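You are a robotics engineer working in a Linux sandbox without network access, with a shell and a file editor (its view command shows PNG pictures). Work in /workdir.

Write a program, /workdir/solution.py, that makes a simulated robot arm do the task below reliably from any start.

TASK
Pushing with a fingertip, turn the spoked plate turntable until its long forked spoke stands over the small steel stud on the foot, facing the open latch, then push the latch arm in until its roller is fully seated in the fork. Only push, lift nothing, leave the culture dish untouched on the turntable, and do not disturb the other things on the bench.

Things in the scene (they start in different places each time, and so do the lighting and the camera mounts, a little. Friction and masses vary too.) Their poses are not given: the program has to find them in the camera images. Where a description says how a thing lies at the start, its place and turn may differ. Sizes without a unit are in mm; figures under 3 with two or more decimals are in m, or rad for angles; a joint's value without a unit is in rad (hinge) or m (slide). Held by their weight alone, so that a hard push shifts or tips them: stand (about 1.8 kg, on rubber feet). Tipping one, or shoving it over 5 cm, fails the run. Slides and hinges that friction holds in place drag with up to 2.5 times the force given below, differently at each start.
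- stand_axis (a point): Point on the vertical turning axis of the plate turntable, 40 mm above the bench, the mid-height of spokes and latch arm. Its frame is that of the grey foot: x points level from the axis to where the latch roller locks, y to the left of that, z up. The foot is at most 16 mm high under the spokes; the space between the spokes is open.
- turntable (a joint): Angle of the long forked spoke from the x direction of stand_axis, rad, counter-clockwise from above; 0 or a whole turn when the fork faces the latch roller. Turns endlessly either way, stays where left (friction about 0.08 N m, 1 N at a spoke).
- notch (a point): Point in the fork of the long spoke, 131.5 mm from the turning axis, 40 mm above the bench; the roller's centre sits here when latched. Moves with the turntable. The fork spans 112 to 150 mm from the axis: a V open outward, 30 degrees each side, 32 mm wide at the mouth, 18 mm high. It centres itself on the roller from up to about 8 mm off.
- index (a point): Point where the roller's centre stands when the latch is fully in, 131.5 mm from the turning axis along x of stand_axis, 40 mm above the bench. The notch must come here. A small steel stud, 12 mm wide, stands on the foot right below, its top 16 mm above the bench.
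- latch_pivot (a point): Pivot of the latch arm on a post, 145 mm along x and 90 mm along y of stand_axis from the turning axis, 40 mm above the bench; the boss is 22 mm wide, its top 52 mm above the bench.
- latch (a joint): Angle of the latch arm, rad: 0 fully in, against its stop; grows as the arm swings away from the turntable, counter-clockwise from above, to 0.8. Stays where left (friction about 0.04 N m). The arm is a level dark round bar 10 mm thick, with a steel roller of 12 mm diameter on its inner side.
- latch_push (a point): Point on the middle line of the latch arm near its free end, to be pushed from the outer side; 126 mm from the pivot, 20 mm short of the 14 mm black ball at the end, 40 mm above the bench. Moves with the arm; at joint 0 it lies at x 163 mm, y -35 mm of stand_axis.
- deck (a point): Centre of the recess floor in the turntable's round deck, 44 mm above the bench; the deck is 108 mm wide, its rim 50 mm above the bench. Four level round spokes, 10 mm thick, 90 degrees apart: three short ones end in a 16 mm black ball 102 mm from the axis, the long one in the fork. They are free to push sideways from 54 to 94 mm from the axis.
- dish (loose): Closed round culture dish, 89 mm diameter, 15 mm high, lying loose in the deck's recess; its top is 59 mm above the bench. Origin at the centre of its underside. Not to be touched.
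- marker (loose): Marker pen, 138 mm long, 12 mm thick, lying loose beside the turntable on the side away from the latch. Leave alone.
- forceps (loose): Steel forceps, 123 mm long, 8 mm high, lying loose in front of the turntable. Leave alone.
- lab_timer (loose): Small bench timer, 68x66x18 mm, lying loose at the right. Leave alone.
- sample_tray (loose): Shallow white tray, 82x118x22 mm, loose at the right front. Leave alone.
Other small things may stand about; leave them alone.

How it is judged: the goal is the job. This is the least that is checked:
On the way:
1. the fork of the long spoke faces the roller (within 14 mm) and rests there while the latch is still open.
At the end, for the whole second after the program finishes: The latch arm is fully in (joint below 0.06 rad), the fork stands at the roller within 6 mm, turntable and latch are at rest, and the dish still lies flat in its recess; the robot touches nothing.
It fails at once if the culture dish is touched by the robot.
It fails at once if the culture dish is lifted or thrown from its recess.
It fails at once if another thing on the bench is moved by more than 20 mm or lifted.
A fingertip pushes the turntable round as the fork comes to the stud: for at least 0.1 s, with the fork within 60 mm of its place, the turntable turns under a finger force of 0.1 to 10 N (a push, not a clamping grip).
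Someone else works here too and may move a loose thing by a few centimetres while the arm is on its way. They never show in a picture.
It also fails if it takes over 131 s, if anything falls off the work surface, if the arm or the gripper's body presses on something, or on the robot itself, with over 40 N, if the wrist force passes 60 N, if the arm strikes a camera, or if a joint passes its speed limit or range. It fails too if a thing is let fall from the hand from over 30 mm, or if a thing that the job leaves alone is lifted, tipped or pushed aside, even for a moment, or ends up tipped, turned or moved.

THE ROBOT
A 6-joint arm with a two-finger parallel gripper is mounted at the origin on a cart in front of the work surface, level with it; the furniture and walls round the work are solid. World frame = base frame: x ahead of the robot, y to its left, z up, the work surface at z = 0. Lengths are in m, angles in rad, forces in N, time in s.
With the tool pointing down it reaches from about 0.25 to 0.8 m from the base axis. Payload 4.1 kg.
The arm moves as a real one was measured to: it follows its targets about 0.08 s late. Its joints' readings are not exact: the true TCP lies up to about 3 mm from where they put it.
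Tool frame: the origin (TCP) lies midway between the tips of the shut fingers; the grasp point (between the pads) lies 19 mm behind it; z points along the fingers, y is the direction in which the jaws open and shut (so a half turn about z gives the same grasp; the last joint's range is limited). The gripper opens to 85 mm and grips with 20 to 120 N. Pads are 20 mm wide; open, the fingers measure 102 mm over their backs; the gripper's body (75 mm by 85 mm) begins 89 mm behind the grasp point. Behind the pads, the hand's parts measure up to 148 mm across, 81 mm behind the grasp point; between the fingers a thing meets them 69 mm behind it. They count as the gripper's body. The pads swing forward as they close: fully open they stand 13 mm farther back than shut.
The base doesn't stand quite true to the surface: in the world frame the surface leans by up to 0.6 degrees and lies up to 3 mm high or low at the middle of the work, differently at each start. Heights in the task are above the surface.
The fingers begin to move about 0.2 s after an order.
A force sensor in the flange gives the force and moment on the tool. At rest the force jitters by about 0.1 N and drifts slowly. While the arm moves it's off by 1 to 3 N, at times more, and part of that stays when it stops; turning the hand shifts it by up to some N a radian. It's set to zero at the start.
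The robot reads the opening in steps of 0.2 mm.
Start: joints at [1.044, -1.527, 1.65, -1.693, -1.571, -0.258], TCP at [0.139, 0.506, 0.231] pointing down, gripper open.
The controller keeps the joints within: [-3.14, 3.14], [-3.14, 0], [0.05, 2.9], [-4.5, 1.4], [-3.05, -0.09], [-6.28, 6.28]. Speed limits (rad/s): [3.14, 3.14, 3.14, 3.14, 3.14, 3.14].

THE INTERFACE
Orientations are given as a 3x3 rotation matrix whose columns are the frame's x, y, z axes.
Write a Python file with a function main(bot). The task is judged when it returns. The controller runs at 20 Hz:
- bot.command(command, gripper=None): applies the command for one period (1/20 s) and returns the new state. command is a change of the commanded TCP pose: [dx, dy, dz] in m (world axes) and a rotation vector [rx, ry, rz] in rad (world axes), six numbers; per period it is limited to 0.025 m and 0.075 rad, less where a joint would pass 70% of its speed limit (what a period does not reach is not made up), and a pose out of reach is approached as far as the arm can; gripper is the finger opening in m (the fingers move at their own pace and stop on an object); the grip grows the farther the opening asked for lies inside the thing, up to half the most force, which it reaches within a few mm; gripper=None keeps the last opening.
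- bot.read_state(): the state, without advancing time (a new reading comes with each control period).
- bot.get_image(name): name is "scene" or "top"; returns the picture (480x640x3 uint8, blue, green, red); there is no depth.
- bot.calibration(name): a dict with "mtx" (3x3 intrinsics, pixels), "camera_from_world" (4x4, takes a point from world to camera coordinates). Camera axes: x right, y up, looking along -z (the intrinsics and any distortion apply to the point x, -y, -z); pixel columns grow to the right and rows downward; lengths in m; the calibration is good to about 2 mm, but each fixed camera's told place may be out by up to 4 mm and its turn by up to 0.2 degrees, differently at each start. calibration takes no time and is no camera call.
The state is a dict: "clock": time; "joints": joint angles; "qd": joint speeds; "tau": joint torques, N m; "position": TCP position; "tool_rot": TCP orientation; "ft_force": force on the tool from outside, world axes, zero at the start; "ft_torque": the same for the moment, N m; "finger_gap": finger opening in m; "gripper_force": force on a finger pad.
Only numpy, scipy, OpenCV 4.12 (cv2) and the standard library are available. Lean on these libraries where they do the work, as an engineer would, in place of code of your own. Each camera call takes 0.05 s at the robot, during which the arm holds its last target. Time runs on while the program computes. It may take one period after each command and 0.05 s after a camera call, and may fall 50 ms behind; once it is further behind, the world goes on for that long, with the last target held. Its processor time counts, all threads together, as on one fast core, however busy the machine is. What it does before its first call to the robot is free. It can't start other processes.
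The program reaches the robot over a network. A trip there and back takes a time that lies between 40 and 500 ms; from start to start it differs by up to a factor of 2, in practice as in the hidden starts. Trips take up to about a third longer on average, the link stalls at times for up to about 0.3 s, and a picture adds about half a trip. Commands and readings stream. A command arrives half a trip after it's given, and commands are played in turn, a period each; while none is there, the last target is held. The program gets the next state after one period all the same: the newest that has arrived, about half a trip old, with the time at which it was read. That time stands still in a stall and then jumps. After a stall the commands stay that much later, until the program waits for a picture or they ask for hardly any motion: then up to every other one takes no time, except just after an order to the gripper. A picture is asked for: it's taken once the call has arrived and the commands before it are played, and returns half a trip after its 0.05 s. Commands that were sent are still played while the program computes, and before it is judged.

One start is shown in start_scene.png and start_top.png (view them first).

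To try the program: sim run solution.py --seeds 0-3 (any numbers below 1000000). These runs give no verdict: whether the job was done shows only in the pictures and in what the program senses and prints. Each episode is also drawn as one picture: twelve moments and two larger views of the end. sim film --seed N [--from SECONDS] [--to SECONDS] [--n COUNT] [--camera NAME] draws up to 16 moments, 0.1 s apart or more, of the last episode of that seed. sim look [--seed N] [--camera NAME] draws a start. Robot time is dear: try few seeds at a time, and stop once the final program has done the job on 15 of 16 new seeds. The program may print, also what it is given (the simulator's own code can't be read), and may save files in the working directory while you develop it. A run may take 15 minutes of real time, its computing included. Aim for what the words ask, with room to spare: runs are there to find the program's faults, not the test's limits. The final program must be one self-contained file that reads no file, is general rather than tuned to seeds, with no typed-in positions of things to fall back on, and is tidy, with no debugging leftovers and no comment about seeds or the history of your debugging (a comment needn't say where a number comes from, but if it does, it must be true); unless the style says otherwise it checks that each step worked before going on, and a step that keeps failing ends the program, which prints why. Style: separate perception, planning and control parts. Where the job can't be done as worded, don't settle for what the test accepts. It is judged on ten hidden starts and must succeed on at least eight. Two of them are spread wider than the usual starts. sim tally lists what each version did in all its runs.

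View /workdir/start_scene.png

View /workdir/start_top.png

```bash
cd /workdir; ls -la; sim --help; sim run --help; sim look --help; sim film --help; nproc; python3 -V
```

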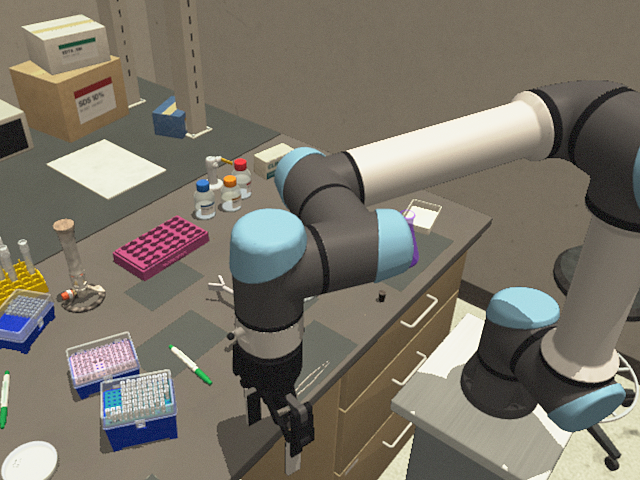

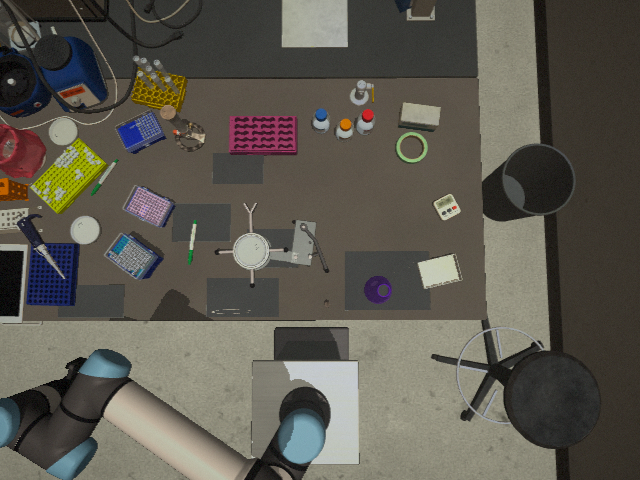

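```text
total 1048
drwxr-xr-x  3 agent agent   4096 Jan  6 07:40 .
drwxr-xr-x 23 root  root    4096 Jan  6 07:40 ..
drwxr-xr-x  2 agent agent   4096 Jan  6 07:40 pics
-rw-r--r--  1 agent agent 543628 Jan  1  1970 start_scene.png
-rw-r--r--  1 agent agent 515847 Jan  1  1970 start_top.png
usage: sim [-h] {run,look,film,tally} ...

positional arguments:
  {run,look,film,tally}

options:
  -h, --help            show this help message and exit
usage: sim run [-h] [--seeds SEEDS] [--film] program

positional arguments:
  program

options:
  -h, --help     show this help message and exit
  --seeds SEEDS
  --film
usage: sim look [-h] [--seed SEED] [--camera CAMERA]

options:
  -h, --help       show this help message and exit
  --seed SEED
  --camera CAMERA
usage: sim film [-h] [--seed SEED] [--from START] [--to STOP] [--n N]
                [--camera CAMERA]

options:
  -h, --help       show this help message and exit
  --seed SEED
  --from START
  --to STOP
  --n N
  --camera CAMERA
4
Python 3.13.15
```

```bash
cd /workdir; for s in 0 1 2 3 4 5; do sim look --seed $s --camera top; done; sim look --seed 1; ls -la pics; sim tally
```

```bash
cd /workdir; python3 -c "
import cv2
i=cv2.imread('start_top.png')
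cv2.imwrite('z.png',cv2.resize(i[180:330,190:360],None,fx=6,fy=6,interpolation=cv2.INTER_CUBIC))"
```

View /workdir/z.png

```text
picture: /workdir/pics/look_1.png
picture: /workdir/pics/look_2.png
picture: /workdir/pics/look_3.png
picture: /workdir/pics/look_4.png
picture: /workdir/pics/look_5.png
picture: /workdir/pics/look_6.png
picture: /workdir/pics/look_7.png
total 3584
drwxr-xr-x 2 agent agent   4096 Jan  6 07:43 .
drwxr-xr-x 3 agent agent   4096 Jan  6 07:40 ..
-rw-r--r-- 1 agent agent 514427 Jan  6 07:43 look_1.png
-rw-r--r-- 1 agent agent 516333 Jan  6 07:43 look_2.png
-rw-r--r-- 1 agent agent 522356 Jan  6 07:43 look_3.png
-rw-r--r-- 1 agent agent 518461 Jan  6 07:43 look_4.png
-rw-r--r-- 1 agent agent 519569 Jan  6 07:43 look_5.png
-rw-r--r-- 1 agent agent 523684 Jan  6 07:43 look_6.png
-rw-r--r-- 1 agent agent 533114 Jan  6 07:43 look_7.png
no runs yet
```

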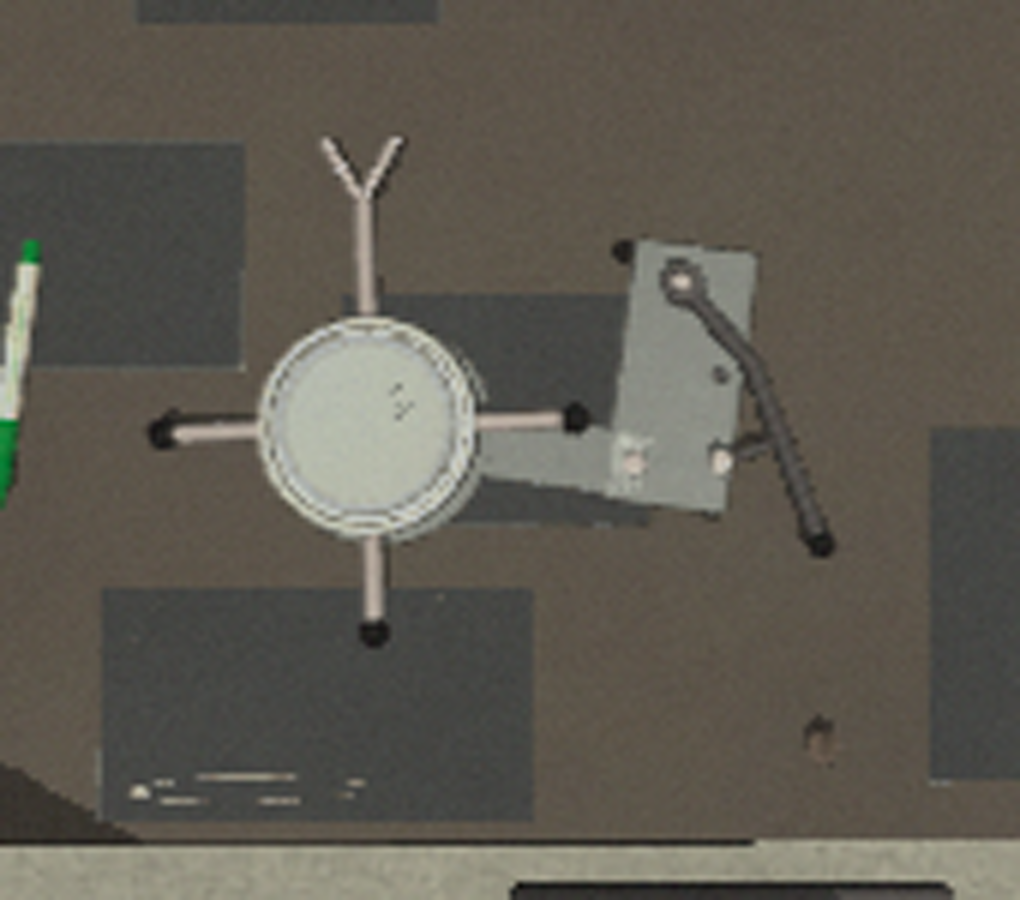

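```bash
cd /workdir; python3 -c "
import cv2,numpy as np
a=[cv2.resize(cv2.imread(f'pics/look_{k}.png')[130:340,170:420],None,fx=2.6,fy=2.6,interpolation=cv2.INTER_CUBIC) for k in range(1,7)]
cv2.imwrite('z.png',np.vstack([np.hstack(a[:3]),np.hstack(a[3:])]))"
```

View /workdir/z.png

View /workdir/pics/look_7.png

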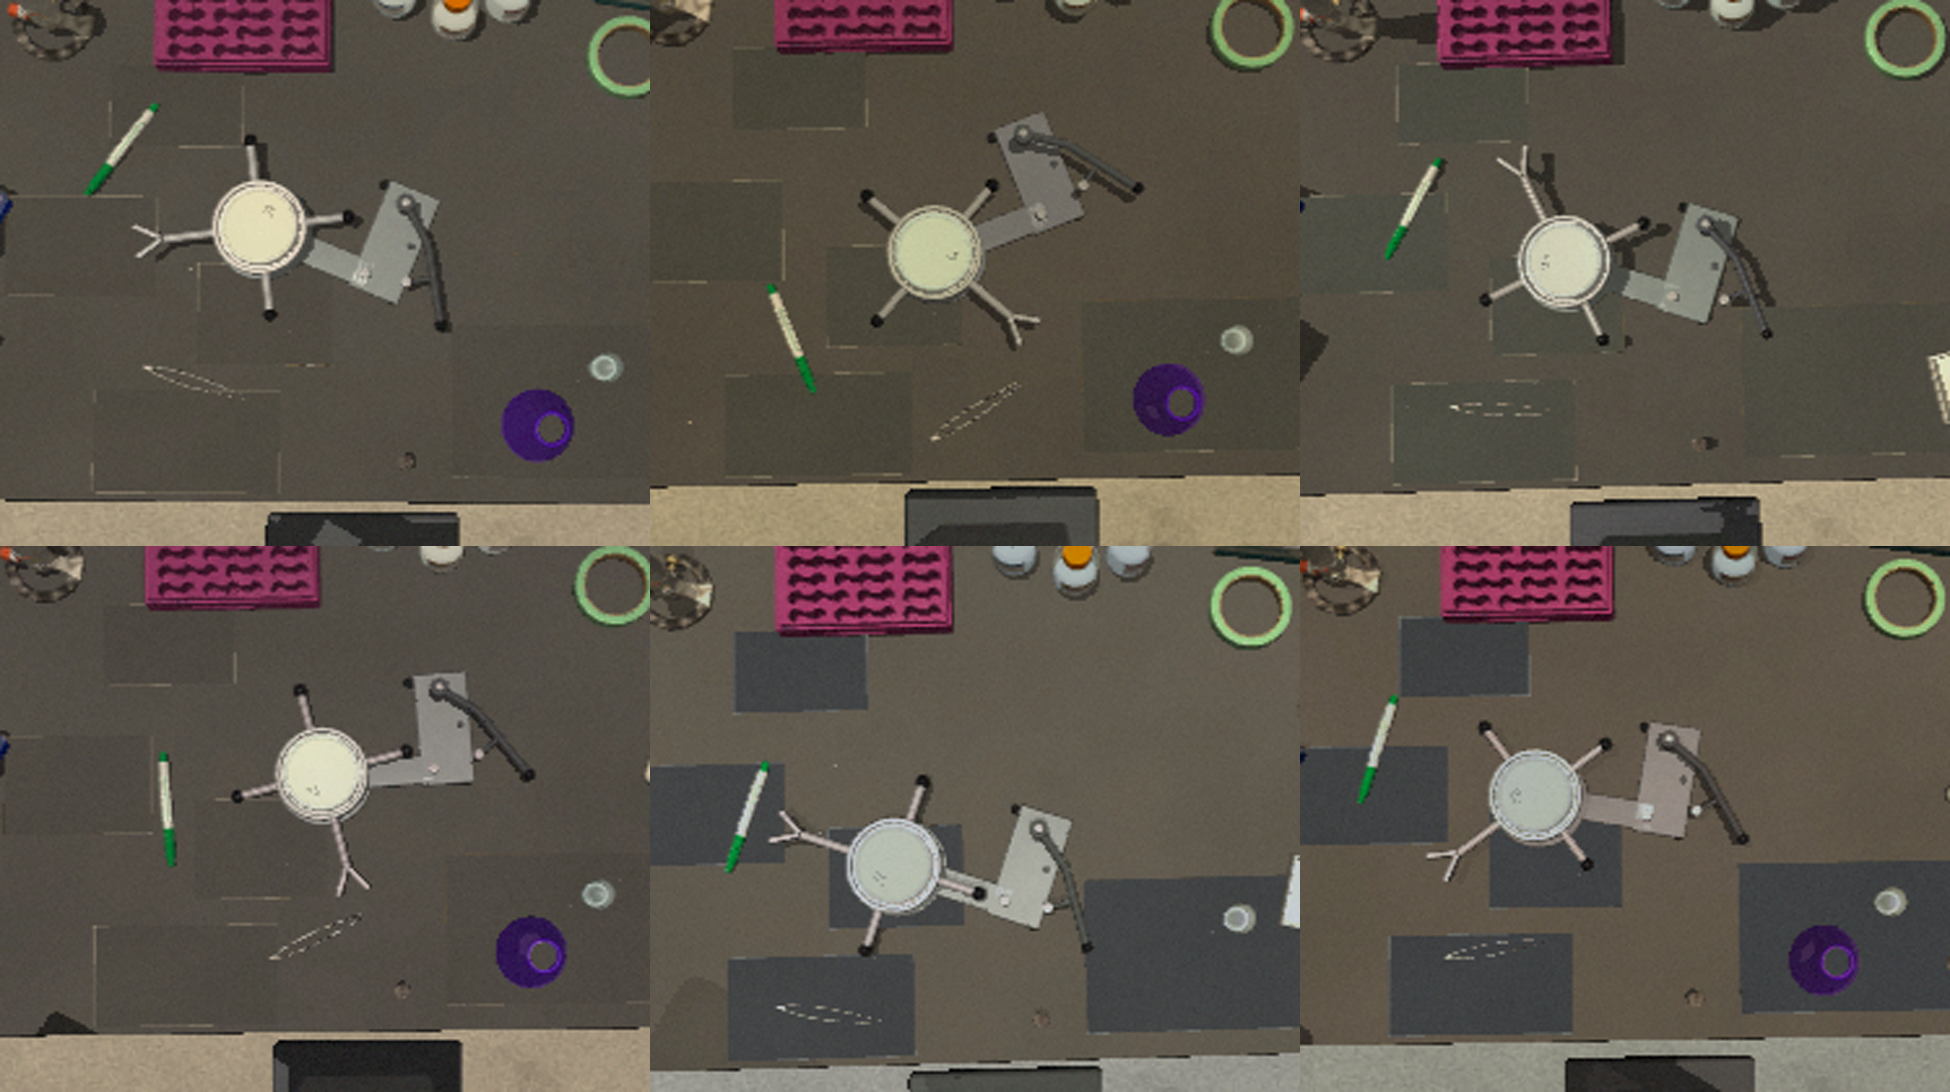

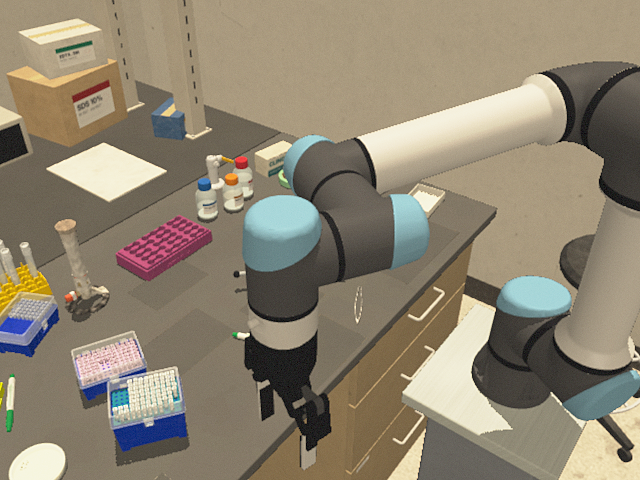

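```bash
cd /workdir; mkdir -p dev; cat > dev/probe.py <<'E'
import numpy as np, cv2, pickle
np.set_printoptions(precision=4,suppress=True,linewidth=160)
def main(bot):
    cal={n:bot.calibration(n) for n in('top','scene')}
    pickle.dump(cal,open('dev/cal0.pkl','wb'))
    for n in cal:
        print(cal[n]); print(np.linalg.inv(cal[n]['camera_from_world']))
    s=bot.read_state(); print(s)
    cv2.imwrite('dev/p_top0.png',bot.get_image('top'))
    def go(d,n,tag):
        p0=np.array(bot.read_state()['position'])
        u=np.linspace(0,1,n+1); u=u*u*(3-2*u)
        for k,du in enumerate(np.r_[np.diff(u),np.zeros(20)]):
            s=bot.command(np.array(d)*du,0.0)
            if k%6==0 or k>=n and k%2==0: print(k,round(s['clock'],2),np.array(s['position'])-p0,np.array(s['ft_force']),round(s['finger_gap'],4),np.abs(s['qd']).max().round(4))
        print(np.array(s['tool_rot']),s['joints'])
        for c in cal: cv2.imwrite(f'dev/p_{c}{tag}.png',bot.get_image(c))
    go([0.16,-0.15,-0.08,0,0,0],30,1)
    go([0.15,-0.25,-0.03,0,0,0],30,2)
E
time sim run dev/probe.py --seeds 0
```

```bash
cd /workdir; mkdir -p dev/set; for k in 1 2 3 4 5 6; do cp pics/look_$k.png dev/set/s$((k-1)).png; done; time for s in $(seq 6 41); do f=$(sim look --seed $s --camera top | awk '{print $2}'); cp $f dev/set/s$s.png; done; ls dev/set | wc -l
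```

```text
seed 0: ran (8.72 s)
  peaks (forces smoothed over 0.04 s; joint_speed as a share of its limit): {'wrist_N': 1.77, 'joint_speed': 0.21}
  printed:
    {'mtx': array([[445.3043,   0.    , 320.3282],
           [  0.    , 445.3043, 242.4908],
           [  0.    ,   0.    ,   1.    ]]), 'camera_from_world': array([[ 0.0041, -1.    , -0.0037, -0.0519],
           [ 0.9968,  0.0038,  0.0796, -0.5168],
           [-0.0796, -0.0041,  0.9968, -1.3347],
           [ 0.    ,  0.    ,  0.    ,  1.    ]])}
    [[ 0.0041  0.9968 -0.0796  0.4091]
     [-1.      0.0038 -0.0041 -0.0553]
     [-0.0037  0.0796  0.9968  1.3714]
     [ 0.      0.      0.      1.    ]]
    {'mtx': array([[618.4505,   0.    , 312.1256],
           [  0.    , 618.4505, 244.8898],
           [  0.    ,   0.    ,   1.    ]]), 'camera_from_world': array([[-0.8168, -0.5764, -0.0241,  0.3482],
           [ 0.3302, -0.5013,  0.7998, -0.2439],
           [-0.4731,  0.6453,  0.5998, -1.197 ],
           [ 0.    ,  0.    ,  0.    ,  1.    ]])}
    [[-0.8168  0.3302 -0.4731 -0.2013]
     [-0.5764 -0.5013  0.6453  0.8509]
     [-0.0241  0.7998  0.5998  0.9214]
     [ 0.      0.      0.      1.    ]]
    {'clock': 0.0, 'joints': array([ 1.0439, -1.5271,  1.6496, -1.6932, -1.5708, -0.2581]), 'qd': array([ 0.0014, -0.0009, -0.0029, -0.0014, -0.0026,  0.0002]), 'tau': array([  0.0069, -24.9682, -22.9527,  -2.5303,  -0.0012,   0.0062]), 'position': array([0.1394, 0.5061, 0.2312]), 'tool_rot': array([[ 0.2656,  0.9641, -0.    ],
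           [ 0.9641, -0.2656, -0.0001],
           [-0.0001, -0.    , -1.    ]]), 'ft_force': array([0., 0., 0.]), 'ft_torque': array([-0.    , -0.0004,  0.0002]), 'gripper_force': 0.0, 'finger_gap': 0.08537600000000001}
    0 0.35 [ 0. -0. -0.] [0.1496 0.3208 0.0571] 0.0854 0.003
    6 0.63 [ 0. -0.  0.] [-0.0784  0.0185 -0.1885] 0.0854 0.0023
    12 0.95 [ 0.0134 -0.0125 -0.0067] [-1.3376 -0.5482 -0.6873] 0.0657 0.2483
    18 1.23 [ 0.0486 -0.0454 -0.0242] [-0.4991  0.5142 -0.7271] 0.0232 0.4199
    24 1.57 [ 0.1008 -0.0943 -0.0503] [-1.5537  0.5037 -0.3649] 0.0 0.4616
    30 1.85 [ 0.1393 -0.1306 -0.0697] [ 0.9091 -0.1449 -0.9537] 0.0 0.3316
    32 1.93 [ 0.1477 -0.1384 -0.0739] [1.184  0.3975 0.1755] 0.0 0.2705
    34 2.06 [ 0.1564 -0.1466 -0.0782] [ 0.2527 -0.0192 -0.6643] 0.0 0.1462
    36 2.12 [ 0.1589 -0.149  -0.0795] [-0.8925  0.1293 -1.2373] 0.0 0.0735
    38 2.27 [ 0.16 -0.15 -0.08] [-0.8509  1.145  -0.6881] 0.0 0.0074
    40 2.33 [ 0.16 -0.15 -0.08] [-0.567   1.2398 -0.7597] 0.0 0.0015
    42 2.42 [ 0.16 -0.15 -0.08] [-0.9523  0.8974 -0.7752] 0.0 0.0021
    44 2.52 [ 0.16 -0.15 -0.08] [-0.878   0.6464 -0.7679] 0.0 0.0026
    46 2.67 [ 0.16 -0.15 -0.08] [-0.7829  0.8913 -0.8585] 0.0 0.0016
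    48 2.78 [ 0.16 -0.15 -0.08] [-0.3938  0.7449 -1.2457] 0.0 0.0018
    [[ 0.2656  0.9641 -0.    ]
     [ 0.9641 -0.2656 -0.0001]
     [-0.0001 -0.     -1.    ]] [ 0.5796 -1.6298  1.9613 -1.9022 -1.5708 -0.7224]
    0 3.84 [-0. -0. -0.] [-0.945   0.5698 -0.9035] 0.0 0.003
    6 4.1 [-0. -0. -0.] [-0.8807  0.5717 -0.7785] 0.0 0.0016
    12 4.45 [ 0.0119 -0.0197 -0.0024] [ 0.0456  1.4892 -1.3037] 0.0 0.374
    18 4.77 [ 0.0479 -0.0795 -0.0095] [-2.3881 -1.4163  0.2921] 0.0 0.6305
    24 5.07 [ 0.0921 -0.1531 -0.0184] [-0.0388 -1.0981 -2.3952] 0.0 0.6293
    30 5.35 [ 0.1278 -0.213  -0.0256] [-0.3087  0.7346  1.3454] 0.0 0.3153
    32 5.46 [ 0.1371 -0.2285 -0.0274] [-1.2717 -0.2715  0.029 ] 0.0 0.3219
    34 5.58 [ 0.1454 -0.2423 -0.0291] [-0.4232 -0.0312  0.1419] 0.0 0.2005
    36 5.64 [ 0.1482 -0.2471 -0.0297] [-0.7556 -0.4326 -0.6514] 0.0 0.117
    38 5.76 [ 0.1499 -0.2499 -0.03  ] [ 0.2526 -0.2189 -0.3551] 0.0 0.0138
    40 5.85 [ 0.15 -0.25 -0.03] [-0.088   0.2672 -0.4276] 0.0 0.0025
    42 5.95 [ 0.15 -0.25 -0.03] [ 0.1274  0.224  -0.4093] 0.0 0.0033
    44 6.06 [ 0.15 -0.25 -0.03] [-0.0081  0.318  -0.3361] 0.0 0.0032
    46 6.11 [ 0.15 -0.25 -0.03] [-0.1128  0.1439 -0.1093] 0.0 0.0029
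    48 6.28 [ 0.15 -0.25 -0.03] [-0.0093  0.3726 -0.2312] 0.0 0.0027
    [[ 0.2656  0.9641 -0.0001]
     [ 0.9641 -0.2656 -0.0001]
     [-0.0001 -0.     -1.    ]] [-0.0624 -1.6104  2.0252 -1.9856 -1.5709 -1.3644]
seed 0 drawn, picture: /workdir/pics/film_1_0.png
1 run

real	0m13.646s
user	0m0.021s
sys	0m0.015s
```

```text
42

real	1m18.830s
user	0m1.010s
sys	0m0.276s
```

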